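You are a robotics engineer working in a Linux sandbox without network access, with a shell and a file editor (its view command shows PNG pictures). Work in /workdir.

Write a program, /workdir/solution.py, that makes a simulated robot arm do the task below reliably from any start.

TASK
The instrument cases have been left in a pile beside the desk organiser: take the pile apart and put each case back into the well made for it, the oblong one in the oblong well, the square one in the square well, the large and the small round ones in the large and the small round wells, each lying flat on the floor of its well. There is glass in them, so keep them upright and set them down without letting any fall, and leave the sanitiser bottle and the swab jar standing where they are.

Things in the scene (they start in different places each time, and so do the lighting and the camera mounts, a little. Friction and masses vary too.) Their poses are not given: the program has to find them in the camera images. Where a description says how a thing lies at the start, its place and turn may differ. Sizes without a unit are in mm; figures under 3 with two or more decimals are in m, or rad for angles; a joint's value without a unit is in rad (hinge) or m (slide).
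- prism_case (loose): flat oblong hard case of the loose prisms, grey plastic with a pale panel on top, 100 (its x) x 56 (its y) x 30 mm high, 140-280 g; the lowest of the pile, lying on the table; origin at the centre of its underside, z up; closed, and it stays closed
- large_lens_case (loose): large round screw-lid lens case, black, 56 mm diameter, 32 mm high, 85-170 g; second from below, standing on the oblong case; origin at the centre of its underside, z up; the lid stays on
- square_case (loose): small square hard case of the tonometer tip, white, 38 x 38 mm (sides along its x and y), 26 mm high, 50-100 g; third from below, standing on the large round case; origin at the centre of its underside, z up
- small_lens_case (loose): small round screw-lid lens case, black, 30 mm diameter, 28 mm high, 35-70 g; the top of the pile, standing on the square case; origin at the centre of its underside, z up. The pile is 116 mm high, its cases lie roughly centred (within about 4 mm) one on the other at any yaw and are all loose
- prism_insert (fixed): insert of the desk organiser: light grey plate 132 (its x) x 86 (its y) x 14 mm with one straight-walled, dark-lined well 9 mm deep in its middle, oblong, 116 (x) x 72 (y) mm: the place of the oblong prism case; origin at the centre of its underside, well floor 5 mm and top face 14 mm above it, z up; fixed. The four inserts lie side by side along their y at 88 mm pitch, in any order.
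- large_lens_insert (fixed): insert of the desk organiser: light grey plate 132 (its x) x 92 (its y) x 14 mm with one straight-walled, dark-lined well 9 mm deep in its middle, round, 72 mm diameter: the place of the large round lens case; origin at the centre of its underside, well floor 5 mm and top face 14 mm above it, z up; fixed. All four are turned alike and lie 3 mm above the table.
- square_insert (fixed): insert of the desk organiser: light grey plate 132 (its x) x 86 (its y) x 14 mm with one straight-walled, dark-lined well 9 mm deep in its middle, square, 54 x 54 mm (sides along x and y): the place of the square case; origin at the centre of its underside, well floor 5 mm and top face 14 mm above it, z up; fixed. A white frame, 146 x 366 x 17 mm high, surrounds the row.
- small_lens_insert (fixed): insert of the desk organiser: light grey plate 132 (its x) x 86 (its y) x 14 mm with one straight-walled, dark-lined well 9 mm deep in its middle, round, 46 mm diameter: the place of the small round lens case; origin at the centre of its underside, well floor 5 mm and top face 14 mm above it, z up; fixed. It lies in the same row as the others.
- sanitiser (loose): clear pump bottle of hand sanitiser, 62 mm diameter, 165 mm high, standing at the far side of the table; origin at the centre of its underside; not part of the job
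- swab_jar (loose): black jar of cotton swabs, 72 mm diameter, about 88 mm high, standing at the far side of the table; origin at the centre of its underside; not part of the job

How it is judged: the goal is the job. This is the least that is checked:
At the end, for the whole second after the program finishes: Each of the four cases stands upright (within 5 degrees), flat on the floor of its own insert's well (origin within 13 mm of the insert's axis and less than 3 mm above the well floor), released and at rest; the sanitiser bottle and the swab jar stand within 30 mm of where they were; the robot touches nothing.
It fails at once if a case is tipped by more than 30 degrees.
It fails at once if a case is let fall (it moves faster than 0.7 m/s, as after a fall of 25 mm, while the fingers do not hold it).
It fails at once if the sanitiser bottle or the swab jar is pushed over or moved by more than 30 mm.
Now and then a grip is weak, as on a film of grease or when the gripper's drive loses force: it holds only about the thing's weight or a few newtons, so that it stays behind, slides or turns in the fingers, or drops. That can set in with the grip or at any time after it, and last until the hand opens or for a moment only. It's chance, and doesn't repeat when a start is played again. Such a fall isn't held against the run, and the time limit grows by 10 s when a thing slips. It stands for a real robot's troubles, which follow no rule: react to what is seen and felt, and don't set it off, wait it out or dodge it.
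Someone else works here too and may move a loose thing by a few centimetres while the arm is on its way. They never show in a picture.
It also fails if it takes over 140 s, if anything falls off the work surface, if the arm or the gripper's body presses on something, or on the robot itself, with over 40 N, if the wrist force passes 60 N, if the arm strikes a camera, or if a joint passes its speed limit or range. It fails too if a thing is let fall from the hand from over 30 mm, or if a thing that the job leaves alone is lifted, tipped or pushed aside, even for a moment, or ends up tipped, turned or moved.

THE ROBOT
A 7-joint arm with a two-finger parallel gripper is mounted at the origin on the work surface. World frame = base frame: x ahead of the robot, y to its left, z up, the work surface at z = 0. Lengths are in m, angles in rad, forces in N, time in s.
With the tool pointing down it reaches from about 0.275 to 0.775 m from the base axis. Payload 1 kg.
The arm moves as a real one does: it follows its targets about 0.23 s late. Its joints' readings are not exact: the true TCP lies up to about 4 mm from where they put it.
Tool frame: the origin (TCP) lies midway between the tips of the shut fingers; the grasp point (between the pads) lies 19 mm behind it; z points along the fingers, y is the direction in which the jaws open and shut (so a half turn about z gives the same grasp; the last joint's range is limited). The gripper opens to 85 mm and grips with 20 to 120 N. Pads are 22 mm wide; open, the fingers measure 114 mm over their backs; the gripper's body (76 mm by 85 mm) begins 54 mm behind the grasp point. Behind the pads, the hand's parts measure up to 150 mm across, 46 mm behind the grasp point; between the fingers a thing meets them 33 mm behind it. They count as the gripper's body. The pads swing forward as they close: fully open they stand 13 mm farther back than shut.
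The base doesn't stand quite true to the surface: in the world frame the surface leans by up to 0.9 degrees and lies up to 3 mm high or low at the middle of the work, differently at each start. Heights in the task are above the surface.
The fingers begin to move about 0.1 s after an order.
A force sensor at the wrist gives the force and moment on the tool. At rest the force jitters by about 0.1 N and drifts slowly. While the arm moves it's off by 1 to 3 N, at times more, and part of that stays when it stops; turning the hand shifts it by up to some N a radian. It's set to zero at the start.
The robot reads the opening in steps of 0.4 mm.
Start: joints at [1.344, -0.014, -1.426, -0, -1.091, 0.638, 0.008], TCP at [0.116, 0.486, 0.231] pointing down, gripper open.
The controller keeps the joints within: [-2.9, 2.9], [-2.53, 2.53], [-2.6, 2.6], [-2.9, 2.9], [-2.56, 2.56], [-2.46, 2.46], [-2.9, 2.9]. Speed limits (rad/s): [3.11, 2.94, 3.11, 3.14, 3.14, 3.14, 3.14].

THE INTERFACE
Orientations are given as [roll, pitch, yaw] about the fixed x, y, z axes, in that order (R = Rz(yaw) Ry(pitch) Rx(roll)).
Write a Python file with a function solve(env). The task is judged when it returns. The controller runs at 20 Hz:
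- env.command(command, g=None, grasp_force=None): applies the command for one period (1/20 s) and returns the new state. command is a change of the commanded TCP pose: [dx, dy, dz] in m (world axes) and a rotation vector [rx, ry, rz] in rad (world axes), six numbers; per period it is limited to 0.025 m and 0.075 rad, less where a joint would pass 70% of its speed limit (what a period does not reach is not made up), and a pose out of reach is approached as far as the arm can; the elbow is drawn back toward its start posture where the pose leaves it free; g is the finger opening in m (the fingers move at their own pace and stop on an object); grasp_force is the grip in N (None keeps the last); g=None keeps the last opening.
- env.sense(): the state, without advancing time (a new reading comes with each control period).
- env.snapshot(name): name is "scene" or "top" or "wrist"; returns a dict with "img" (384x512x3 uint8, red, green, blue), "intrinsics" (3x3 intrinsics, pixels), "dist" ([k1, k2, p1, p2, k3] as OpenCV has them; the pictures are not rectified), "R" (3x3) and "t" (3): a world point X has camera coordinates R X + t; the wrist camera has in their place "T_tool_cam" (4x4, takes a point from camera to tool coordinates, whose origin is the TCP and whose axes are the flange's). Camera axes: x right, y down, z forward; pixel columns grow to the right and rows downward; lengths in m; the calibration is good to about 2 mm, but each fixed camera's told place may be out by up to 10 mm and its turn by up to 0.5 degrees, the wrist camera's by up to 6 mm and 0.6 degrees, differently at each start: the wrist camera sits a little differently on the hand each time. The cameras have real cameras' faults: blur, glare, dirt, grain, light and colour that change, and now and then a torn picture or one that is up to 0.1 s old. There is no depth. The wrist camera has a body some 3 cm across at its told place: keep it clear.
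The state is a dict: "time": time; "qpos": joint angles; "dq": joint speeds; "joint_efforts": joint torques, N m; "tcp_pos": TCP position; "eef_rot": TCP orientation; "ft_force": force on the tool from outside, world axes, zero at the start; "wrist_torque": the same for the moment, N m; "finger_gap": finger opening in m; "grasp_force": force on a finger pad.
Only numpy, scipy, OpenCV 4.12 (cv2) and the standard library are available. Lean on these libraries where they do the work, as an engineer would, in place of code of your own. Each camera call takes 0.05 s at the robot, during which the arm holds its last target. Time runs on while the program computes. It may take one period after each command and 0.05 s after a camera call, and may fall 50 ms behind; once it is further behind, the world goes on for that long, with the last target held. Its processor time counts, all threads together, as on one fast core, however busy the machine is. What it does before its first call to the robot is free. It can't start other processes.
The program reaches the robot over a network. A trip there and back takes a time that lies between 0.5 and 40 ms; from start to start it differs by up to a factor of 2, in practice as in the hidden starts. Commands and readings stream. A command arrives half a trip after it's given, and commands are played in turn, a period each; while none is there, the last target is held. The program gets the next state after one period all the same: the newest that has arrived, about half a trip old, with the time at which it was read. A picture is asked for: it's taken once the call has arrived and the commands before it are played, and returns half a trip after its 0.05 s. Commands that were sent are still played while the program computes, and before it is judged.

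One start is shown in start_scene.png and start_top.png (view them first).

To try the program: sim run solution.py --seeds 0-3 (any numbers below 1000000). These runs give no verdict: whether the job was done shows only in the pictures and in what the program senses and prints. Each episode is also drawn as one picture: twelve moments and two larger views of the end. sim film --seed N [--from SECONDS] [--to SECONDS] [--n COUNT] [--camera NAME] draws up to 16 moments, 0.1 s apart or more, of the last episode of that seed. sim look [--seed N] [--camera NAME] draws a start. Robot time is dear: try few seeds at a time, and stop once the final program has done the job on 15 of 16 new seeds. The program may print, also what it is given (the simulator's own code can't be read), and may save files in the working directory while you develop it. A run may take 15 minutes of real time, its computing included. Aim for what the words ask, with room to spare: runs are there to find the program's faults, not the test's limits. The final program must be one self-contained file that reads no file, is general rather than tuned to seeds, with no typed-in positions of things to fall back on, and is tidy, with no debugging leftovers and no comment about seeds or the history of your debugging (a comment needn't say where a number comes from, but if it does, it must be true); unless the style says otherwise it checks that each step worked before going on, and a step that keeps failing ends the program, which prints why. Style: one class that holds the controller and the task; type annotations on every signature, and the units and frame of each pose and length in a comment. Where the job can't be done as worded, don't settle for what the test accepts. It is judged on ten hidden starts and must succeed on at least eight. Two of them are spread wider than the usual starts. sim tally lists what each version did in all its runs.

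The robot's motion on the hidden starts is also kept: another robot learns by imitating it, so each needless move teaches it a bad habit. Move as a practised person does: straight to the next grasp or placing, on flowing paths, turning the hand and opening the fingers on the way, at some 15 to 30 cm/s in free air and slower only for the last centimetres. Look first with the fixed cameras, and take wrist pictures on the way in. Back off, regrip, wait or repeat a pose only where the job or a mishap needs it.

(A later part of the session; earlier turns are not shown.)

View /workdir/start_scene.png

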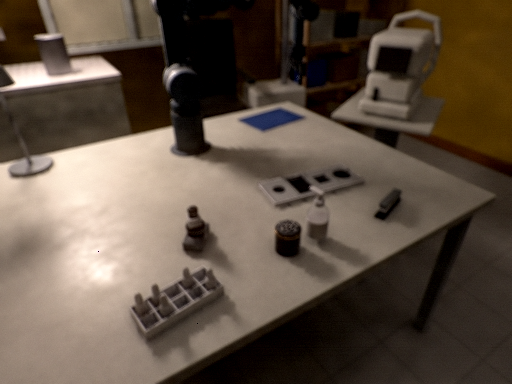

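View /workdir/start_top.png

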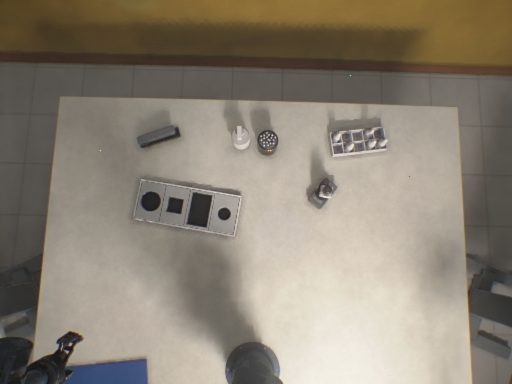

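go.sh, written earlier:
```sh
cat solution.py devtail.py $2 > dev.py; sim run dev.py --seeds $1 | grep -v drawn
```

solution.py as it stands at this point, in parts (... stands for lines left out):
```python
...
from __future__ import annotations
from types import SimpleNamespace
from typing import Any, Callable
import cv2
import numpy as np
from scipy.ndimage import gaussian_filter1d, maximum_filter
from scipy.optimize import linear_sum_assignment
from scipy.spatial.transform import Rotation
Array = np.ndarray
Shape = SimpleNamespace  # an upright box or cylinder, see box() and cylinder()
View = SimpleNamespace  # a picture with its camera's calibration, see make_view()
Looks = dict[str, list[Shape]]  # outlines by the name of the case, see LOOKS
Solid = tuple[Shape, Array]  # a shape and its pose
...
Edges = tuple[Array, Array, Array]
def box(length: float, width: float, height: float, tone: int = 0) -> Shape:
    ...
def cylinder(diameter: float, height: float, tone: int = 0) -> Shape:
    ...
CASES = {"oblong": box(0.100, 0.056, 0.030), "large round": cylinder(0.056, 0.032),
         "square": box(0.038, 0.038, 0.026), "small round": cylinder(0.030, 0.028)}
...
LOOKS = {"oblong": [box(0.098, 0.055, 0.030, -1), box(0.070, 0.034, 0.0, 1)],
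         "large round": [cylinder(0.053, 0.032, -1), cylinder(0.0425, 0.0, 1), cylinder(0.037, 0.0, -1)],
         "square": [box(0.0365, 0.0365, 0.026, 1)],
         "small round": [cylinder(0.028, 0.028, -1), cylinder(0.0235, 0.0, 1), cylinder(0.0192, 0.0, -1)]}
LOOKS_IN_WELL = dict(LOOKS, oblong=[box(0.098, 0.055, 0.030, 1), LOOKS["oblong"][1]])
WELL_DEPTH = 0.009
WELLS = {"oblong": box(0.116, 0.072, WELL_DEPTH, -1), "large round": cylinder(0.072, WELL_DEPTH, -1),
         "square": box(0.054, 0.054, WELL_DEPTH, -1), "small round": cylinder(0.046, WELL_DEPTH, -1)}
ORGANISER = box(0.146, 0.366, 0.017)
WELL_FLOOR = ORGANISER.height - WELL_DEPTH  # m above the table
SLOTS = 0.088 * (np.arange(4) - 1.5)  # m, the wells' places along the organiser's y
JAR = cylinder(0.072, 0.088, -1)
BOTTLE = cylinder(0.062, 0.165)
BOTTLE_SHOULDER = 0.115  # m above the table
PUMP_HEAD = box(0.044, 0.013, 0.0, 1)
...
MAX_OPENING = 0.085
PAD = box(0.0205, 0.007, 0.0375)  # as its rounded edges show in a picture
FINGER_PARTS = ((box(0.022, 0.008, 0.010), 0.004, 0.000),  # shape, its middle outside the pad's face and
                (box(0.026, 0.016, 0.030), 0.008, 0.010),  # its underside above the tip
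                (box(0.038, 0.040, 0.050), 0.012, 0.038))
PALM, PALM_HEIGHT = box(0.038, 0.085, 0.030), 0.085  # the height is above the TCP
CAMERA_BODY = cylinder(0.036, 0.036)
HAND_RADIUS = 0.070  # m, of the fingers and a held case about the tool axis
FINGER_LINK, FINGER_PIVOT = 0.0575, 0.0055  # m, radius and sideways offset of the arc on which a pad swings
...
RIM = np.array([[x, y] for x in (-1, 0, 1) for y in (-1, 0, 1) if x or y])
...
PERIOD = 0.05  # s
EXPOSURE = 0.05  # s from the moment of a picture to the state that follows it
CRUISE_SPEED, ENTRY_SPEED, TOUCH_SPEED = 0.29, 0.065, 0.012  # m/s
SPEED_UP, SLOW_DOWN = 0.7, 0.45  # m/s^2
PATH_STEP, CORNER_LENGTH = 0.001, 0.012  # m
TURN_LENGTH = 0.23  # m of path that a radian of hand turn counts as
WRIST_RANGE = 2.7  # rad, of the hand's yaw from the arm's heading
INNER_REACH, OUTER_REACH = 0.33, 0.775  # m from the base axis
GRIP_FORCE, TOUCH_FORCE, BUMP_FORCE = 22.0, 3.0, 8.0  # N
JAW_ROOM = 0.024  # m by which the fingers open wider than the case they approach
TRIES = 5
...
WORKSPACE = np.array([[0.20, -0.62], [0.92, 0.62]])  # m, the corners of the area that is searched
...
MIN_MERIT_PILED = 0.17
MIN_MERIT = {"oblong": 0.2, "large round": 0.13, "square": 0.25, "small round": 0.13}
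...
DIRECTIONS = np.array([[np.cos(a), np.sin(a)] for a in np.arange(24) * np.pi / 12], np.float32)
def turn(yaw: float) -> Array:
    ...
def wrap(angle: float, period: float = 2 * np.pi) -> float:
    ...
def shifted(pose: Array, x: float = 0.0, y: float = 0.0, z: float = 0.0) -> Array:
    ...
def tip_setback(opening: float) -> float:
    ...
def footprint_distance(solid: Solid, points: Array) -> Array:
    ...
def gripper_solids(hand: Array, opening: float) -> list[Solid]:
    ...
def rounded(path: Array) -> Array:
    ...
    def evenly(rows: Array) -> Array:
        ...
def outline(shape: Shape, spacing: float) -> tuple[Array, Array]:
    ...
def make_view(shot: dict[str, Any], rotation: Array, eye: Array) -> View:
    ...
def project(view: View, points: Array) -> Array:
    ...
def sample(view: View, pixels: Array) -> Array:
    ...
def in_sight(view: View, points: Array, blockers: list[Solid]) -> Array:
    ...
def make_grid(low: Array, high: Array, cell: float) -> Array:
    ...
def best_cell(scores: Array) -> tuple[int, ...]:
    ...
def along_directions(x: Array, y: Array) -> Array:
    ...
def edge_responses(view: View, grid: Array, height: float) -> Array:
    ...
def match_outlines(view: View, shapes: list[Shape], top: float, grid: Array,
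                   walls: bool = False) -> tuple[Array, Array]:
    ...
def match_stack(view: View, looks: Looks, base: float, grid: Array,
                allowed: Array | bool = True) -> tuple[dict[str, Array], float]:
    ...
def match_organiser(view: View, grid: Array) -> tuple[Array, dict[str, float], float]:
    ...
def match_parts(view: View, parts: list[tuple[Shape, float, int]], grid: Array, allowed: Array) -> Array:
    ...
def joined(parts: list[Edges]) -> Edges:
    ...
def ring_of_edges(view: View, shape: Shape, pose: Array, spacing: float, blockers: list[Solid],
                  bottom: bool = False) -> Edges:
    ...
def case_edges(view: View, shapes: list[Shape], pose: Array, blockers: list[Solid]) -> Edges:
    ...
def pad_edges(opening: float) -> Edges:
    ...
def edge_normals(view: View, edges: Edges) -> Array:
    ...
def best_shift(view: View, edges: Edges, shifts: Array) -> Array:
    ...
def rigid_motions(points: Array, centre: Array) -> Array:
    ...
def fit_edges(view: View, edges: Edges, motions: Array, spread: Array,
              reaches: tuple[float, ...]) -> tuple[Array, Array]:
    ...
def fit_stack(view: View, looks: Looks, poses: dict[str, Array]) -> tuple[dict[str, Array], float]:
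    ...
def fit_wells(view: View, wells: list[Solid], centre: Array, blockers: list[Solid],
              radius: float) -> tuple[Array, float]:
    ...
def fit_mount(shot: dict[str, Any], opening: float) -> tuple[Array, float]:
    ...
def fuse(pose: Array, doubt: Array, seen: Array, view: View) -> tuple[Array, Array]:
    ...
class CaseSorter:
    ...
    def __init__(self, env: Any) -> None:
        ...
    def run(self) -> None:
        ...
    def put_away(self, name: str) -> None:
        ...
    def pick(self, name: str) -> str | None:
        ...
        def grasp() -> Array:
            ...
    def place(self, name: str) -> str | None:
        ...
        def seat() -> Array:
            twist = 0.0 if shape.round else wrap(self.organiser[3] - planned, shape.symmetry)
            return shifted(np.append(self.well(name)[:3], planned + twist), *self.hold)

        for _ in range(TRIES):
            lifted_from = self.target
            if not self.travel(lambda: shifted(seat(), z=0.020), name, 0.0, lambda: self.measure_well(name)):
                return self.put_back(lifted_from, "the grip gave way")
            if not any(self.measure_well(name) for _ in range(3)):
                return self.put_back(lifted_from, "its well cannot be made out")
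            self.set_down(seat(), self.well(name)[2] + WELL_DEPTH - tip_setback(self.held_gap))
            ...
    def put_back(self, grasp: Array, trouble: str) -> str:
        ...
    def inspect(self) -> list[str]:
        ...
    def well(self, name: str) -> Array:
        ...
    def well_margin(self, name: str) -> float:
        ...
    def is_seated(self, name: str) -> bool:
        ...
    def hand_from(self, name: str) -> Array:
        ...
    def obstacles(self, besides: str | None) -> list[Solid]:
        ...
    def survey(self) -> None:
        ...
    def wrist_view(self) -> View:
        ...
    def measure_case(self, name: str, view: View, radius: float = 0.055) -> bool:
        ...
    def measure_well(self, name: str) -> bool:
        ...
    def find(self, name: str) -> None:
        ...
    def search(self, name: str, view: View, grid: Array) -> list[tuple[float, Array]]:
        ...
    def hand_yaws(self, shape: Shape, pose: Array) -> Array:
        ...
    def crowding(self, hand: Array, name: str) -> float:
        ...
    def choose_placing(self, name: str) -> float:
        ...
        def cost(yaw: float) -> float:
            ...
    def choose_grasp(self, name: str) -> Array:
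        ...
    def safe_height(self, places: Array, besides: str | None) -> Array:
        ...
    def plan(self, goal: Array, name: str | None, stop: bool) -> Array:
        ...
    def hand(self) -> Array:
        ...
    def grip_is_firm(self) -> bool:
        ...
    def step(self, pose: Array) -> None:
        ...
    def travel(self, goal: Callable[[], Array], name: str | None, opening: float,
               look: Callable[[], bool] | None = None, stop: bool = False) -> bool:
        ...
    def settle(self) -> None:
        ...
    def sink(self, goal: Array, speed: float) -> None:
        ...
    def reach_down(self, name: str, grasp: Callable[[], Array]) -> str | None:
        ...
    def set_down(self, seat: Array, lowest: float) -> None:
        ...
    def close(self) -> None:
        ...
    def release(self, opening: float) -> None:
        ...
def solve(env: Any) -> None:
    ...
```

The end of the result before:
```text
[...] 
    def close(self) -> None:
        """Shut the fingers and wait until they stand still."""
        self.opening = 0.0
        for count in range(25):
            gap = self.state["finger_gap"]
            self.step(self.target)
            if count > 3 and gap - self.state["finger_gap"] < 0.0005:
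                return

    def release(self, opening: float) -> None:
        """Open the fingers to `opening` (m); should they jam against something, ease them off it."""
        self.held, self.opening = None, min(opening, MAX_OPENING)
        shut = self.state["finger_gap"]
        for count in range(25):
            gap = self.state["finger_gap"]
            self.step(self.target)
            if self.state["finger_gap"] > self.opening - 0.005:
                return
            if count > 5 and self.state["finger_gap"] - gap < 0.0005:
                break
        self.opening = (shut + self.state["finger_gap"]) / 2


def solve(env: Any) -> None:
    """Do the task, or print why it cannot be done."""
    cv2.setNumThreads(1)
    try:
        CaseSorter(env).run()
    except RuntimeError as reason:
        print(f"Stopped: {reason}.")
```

```bash
cd /workdir && python3 - <<'E'
s=open('solution.py').read()
a='''            if not any(self.measure_well(name) for _ in range(3)):
                return self.put_back(lifted_from, "its well cannot be made out")
'''
b='''            expected = seat()
            if not any(self.measure_well(name) for _ in range(3)):
                return self.put_back(lifted_from, "its well cannot be made out")
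            if np.linalg.norm((seat() - expected)[:2]) > 0.003:
                self.measure_well(name)  # the surprise may come from an old picture
'''
assert a in s
open('solution.py','w').write(s.replace(a,b))
E
cat go.sh; sim run solution.py --seeds 100-103; ls -t pics | head
```

```text
cat solution.py devtail.py $2 > dev.py; sim run dev.py --seeds $1 | grep -v drawn
seed 100: ran (33.04 s, 0.33 s of it while the program computed)
  peaks (forces smoothed over 0.04 s; joint_speed as a share of its limit): {'wrist_N': 21.09, 'joint_speed': 0.22}
  printed:
    All four cases are in their wells.
seed 101: ran (33.0 s, 0.26 s of it while the program computed)
  peaks (forces smoothed over 0.04 s; joint_speed as a share of its limit): {'wrist_N': 17.25, 'joint_speed': 0.22}
  printed:
    All four cases are in their wells.
seed 102: ran (30.29 s, 0.3 s of it while the program computed)
  peaks (forces smoothed over 0.04 s; joint_speed as a share of its limit): {'wrist_N': 25.3, 'joint_speed': 0.22}
  printed:
    All four cases are in their wells.
seed 103: ran (35.86 s, 0.32 s of it while the program computed)
  peaks (forces smoothed over 0.04 s; joint_speed as a share of its limit): {'wrist_N': 17.4, 'joint_speed': 0.27}
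  printed:
    19.8 s, large round case: it slipped from the fingers.
    All four cases are in their wells.
seed 100 drawn, picture: /workdir/pics/film_55_100.png
seed 101 drawn, picture: /workdir/pics/film_55_101.png
seed 102 drawn, picture: /workdir/pics/film_55_102.png
seed 103 drawn, picture: /workdir/pics/film_55_103.png
4 run
film_55_103.png
film_55_102.png
film_55_101.png
film_55_100.png
film_51_28.png
film_51_27.png
film_51_26.png
film_51_25.png
film_47_25.png
film_47_24.png
```

View /workdir/pics/film_55_103.png

```bash
cd /workdir && cat > ends.py <<'E'
import sys,glob,cv2,numpy as np
ims=[]
for s in sys.argv[1:]:
    f=sorted(glob.glob(f'pics/film_*_{s}.png'),key=lambda p:int(p.split('_')[1]))[-1]
    i=cv2.imread(f)[675:].copy(); cv2.putText(i,s,(10,50),0,1,(0,0,255),2); ims.append(i)
cv2.imwrite('d/ends.png',np.vstack(ims))
print(np.vstack(ims).shape)
E
python3 ends.py 100 101 102
```

View /workdir/d/ends.png

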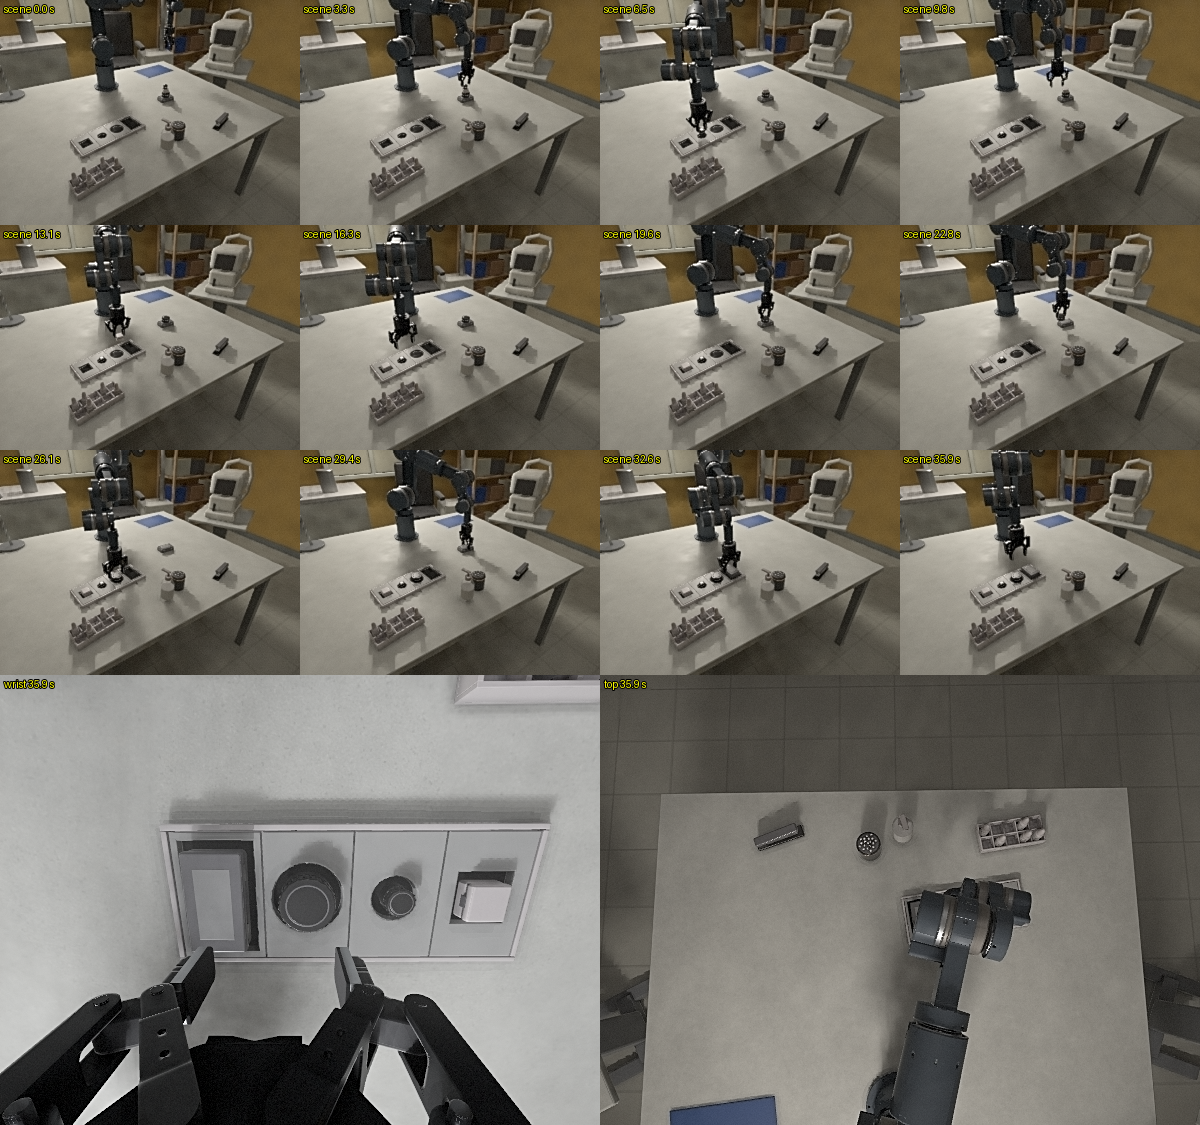

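```text
(1350, 1200, 3)
```

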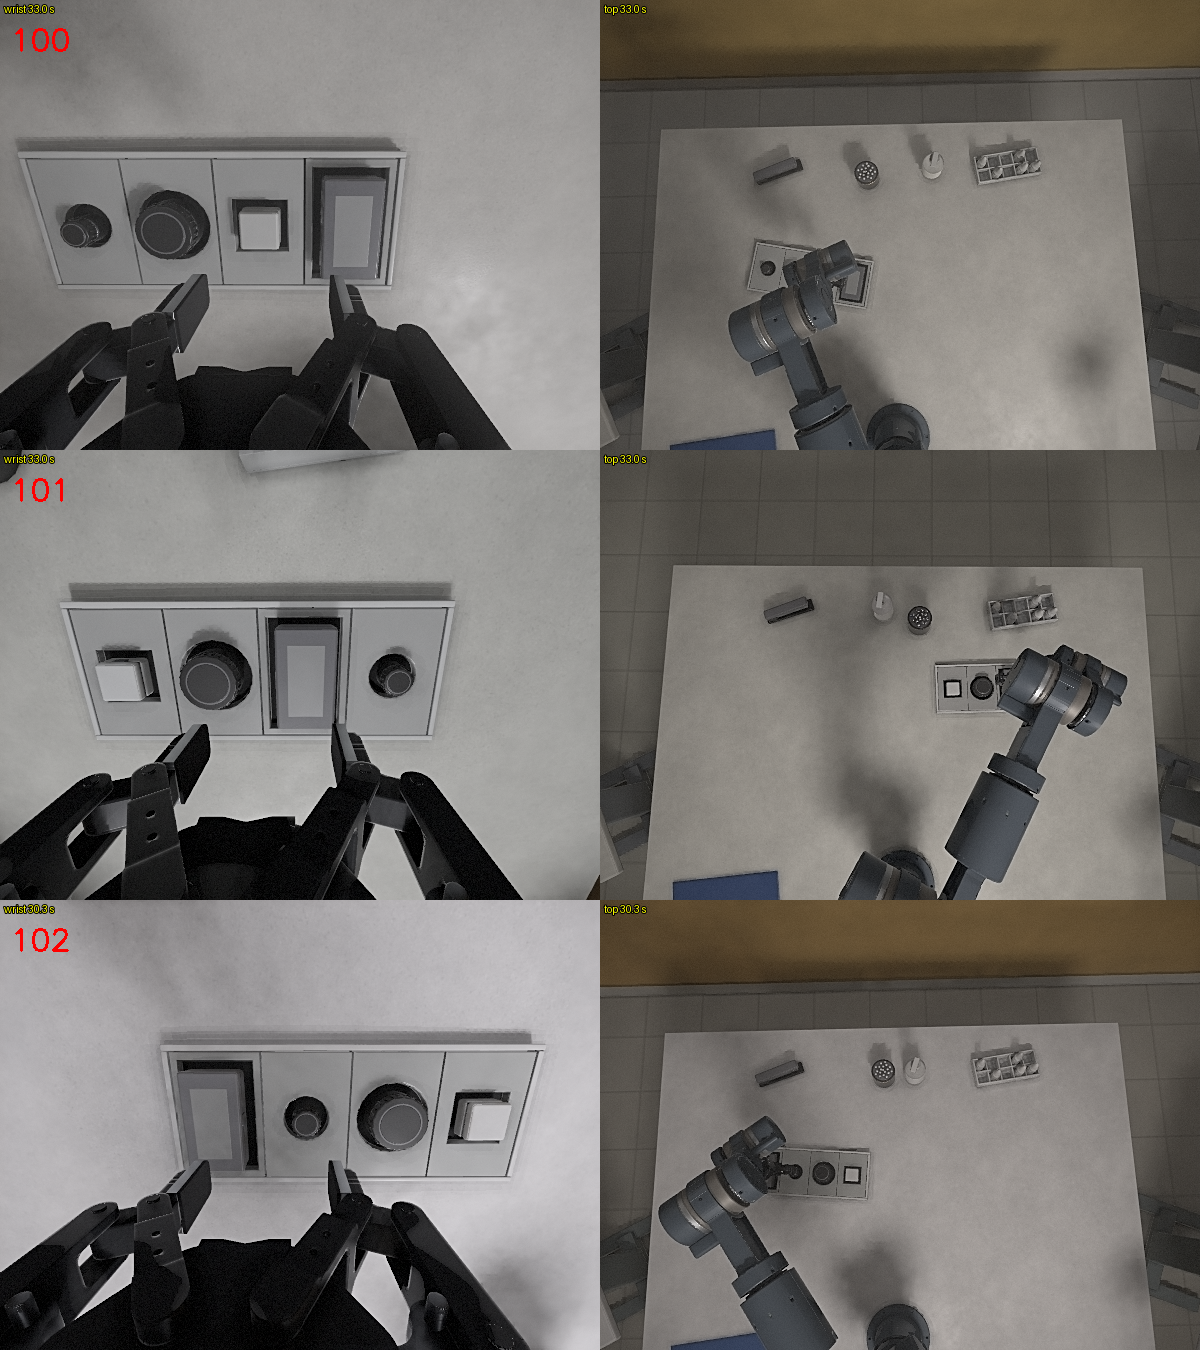

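```bash
cd /workdir && sim run solution.py --seeds 104-109 | grep -v drawn; python3 ends.py 104 105 106 && cp d/ends.png d/e1.png; python3 ends.py 107 108 109
```

```text
seed 104: ran (32.47 s, 0.36 s of it while the program computed)
  peaks (forces smoothed over 0.04 s; joint_speed as a share of its limit): {'wrist_N': 16.05, 'joint_speed': 0.22}
  printed:
    13.1 s, square case: it slipped from the fingers.
    All four cases are in their wells.
seed 105: ran (30.83 s, 0.41 s of it while the program computed)
  peaks (forces smoothed over 0.04 s; joint_speed as a share of its limit): {'wrist_N': 14.71, 'joint_speed': 0.3}
  printed:
    All four cases are in their wells.
seed 106: ran (36.28 s, 0.42 s of it while the program computed)
  peaks (forces smoothed over 0.04 s; joint_speed as a share of its limit): {'wrist_N': 17.0, 'joint_speed': 0.34}
  printed:
    19.2 s, large round case: it slipped from the fingers.
    All four cases are in their wells.
seed 107: ran (32.92 s, 0.21 s of it while the program computed)
  peaks (forces smoothed over 0.04 s; joint_speed as a share of its limit): {'wrist_N': 19.63, 'joint_speed': 0.33}
  printed:
    All four cases are in their wells.
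seed 108: ran (32.2 s, 0.3 s of it while the program computed)
  peaks (forces smoothed over 0.04 s; joint_speed as a share of its limit): {'wrist_N': 19.42, 'joint_speed': 0.39}
  printed:
    All four cases are in their wells.
seed 109: ran (31.25 s, 0.21 s of it while the program computed)
  peaks (forces smoothed over 0.04 s; joint_speed as a share of its limit): {'wrist_N': 18.21, 'joint_speed': 0.18}
  printed:
    All four cases are in their wells.
6 run
(1350, 1200, 3)
(1350, 1200, 3)
```

View /workdir/d/e1.png

View /workdir/d/ends.png

```bash
cd /workdir && sim film --seed 104 --from 12.2 --to 16.5 --n 16 --camera wrist; sim film --seed 106 --from 18.4 --to 22.5 --n 16 --camera wrist
```

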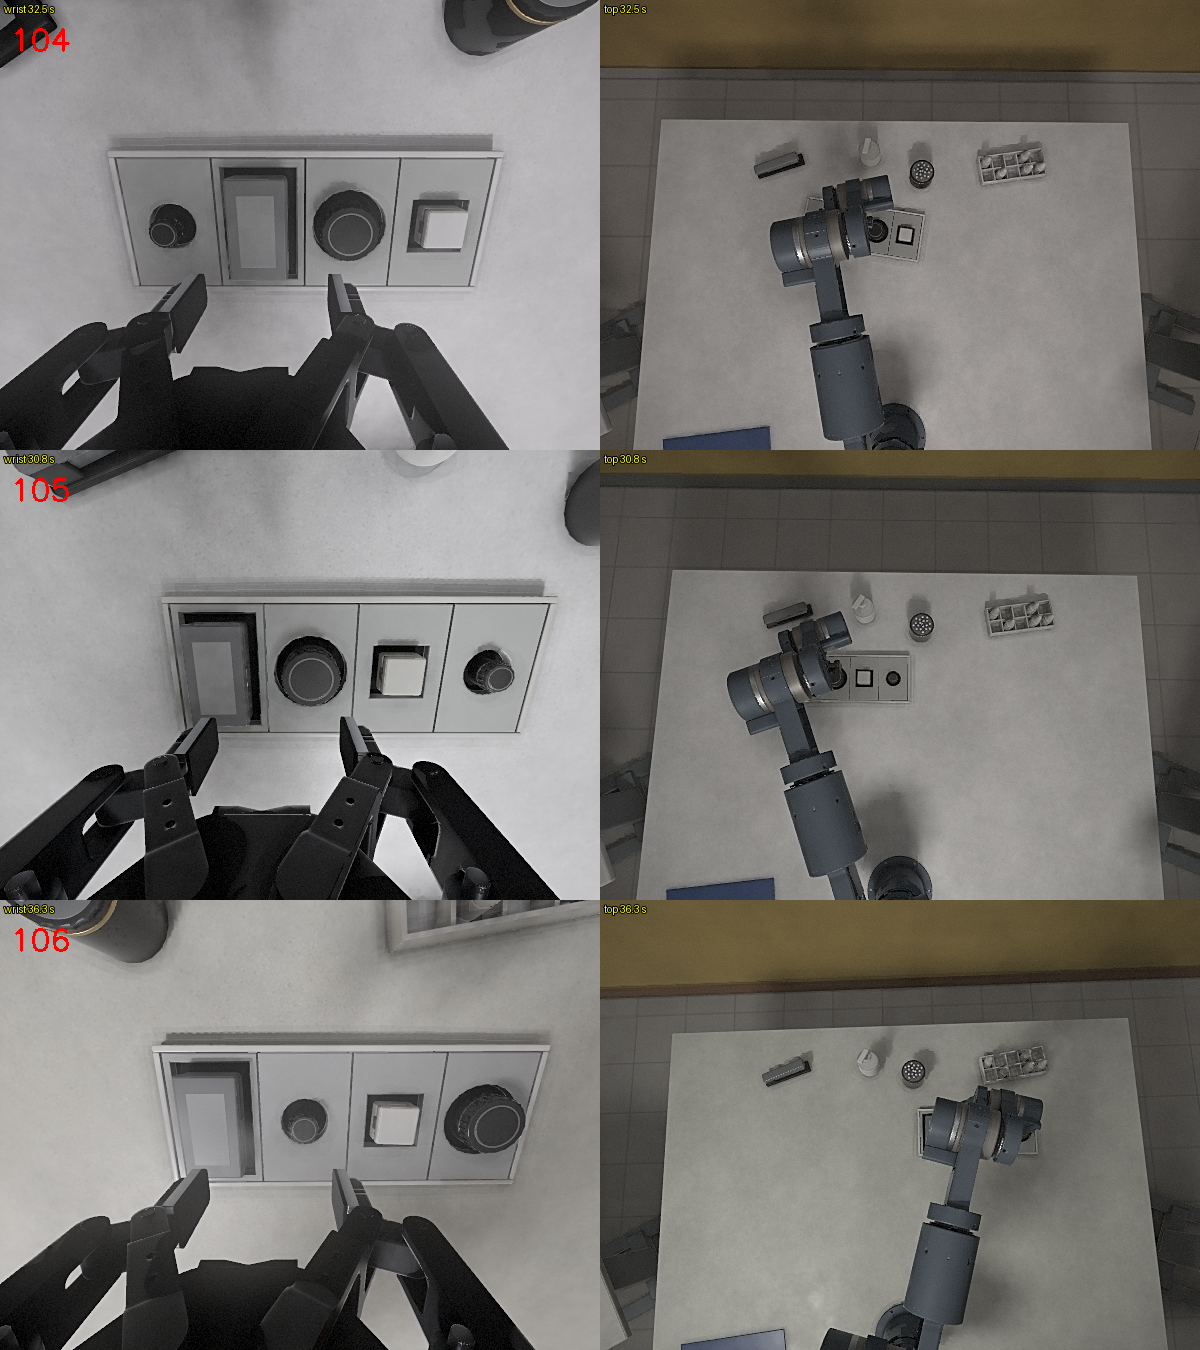

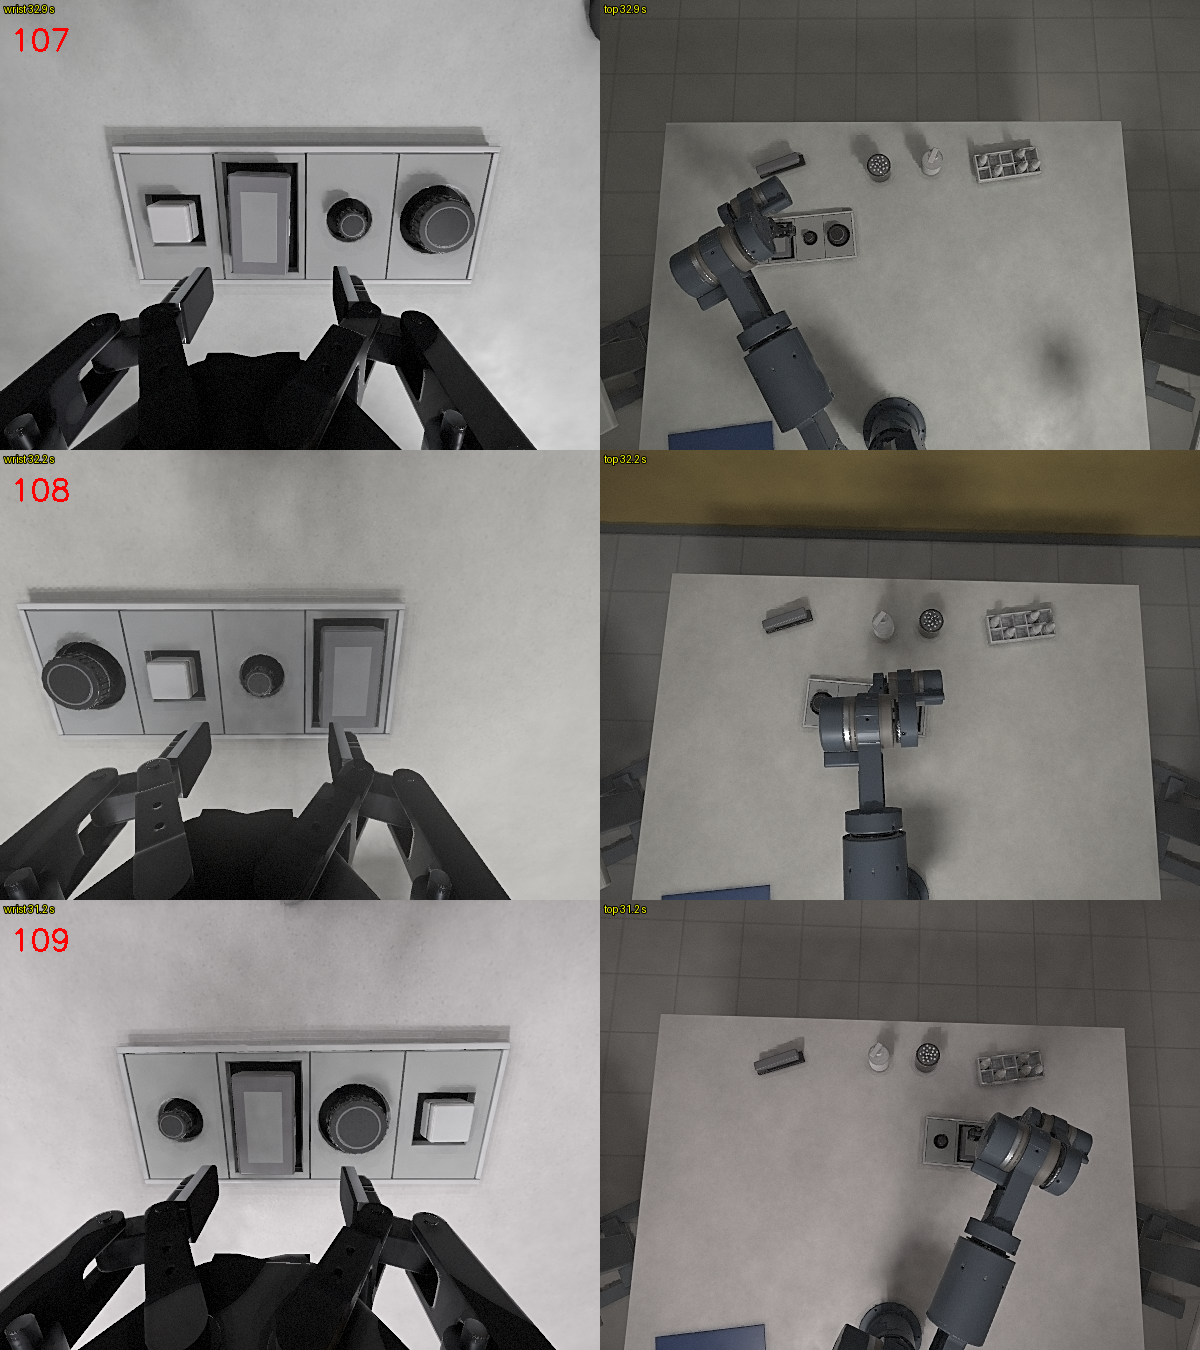

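```text
picture: /workdir/pics/part_0_104.png
picture: /workdir/pics/part_1_106.png
```

View /workdir/pics/part_0_104.png

View /workdir/pics/part_1_106.png

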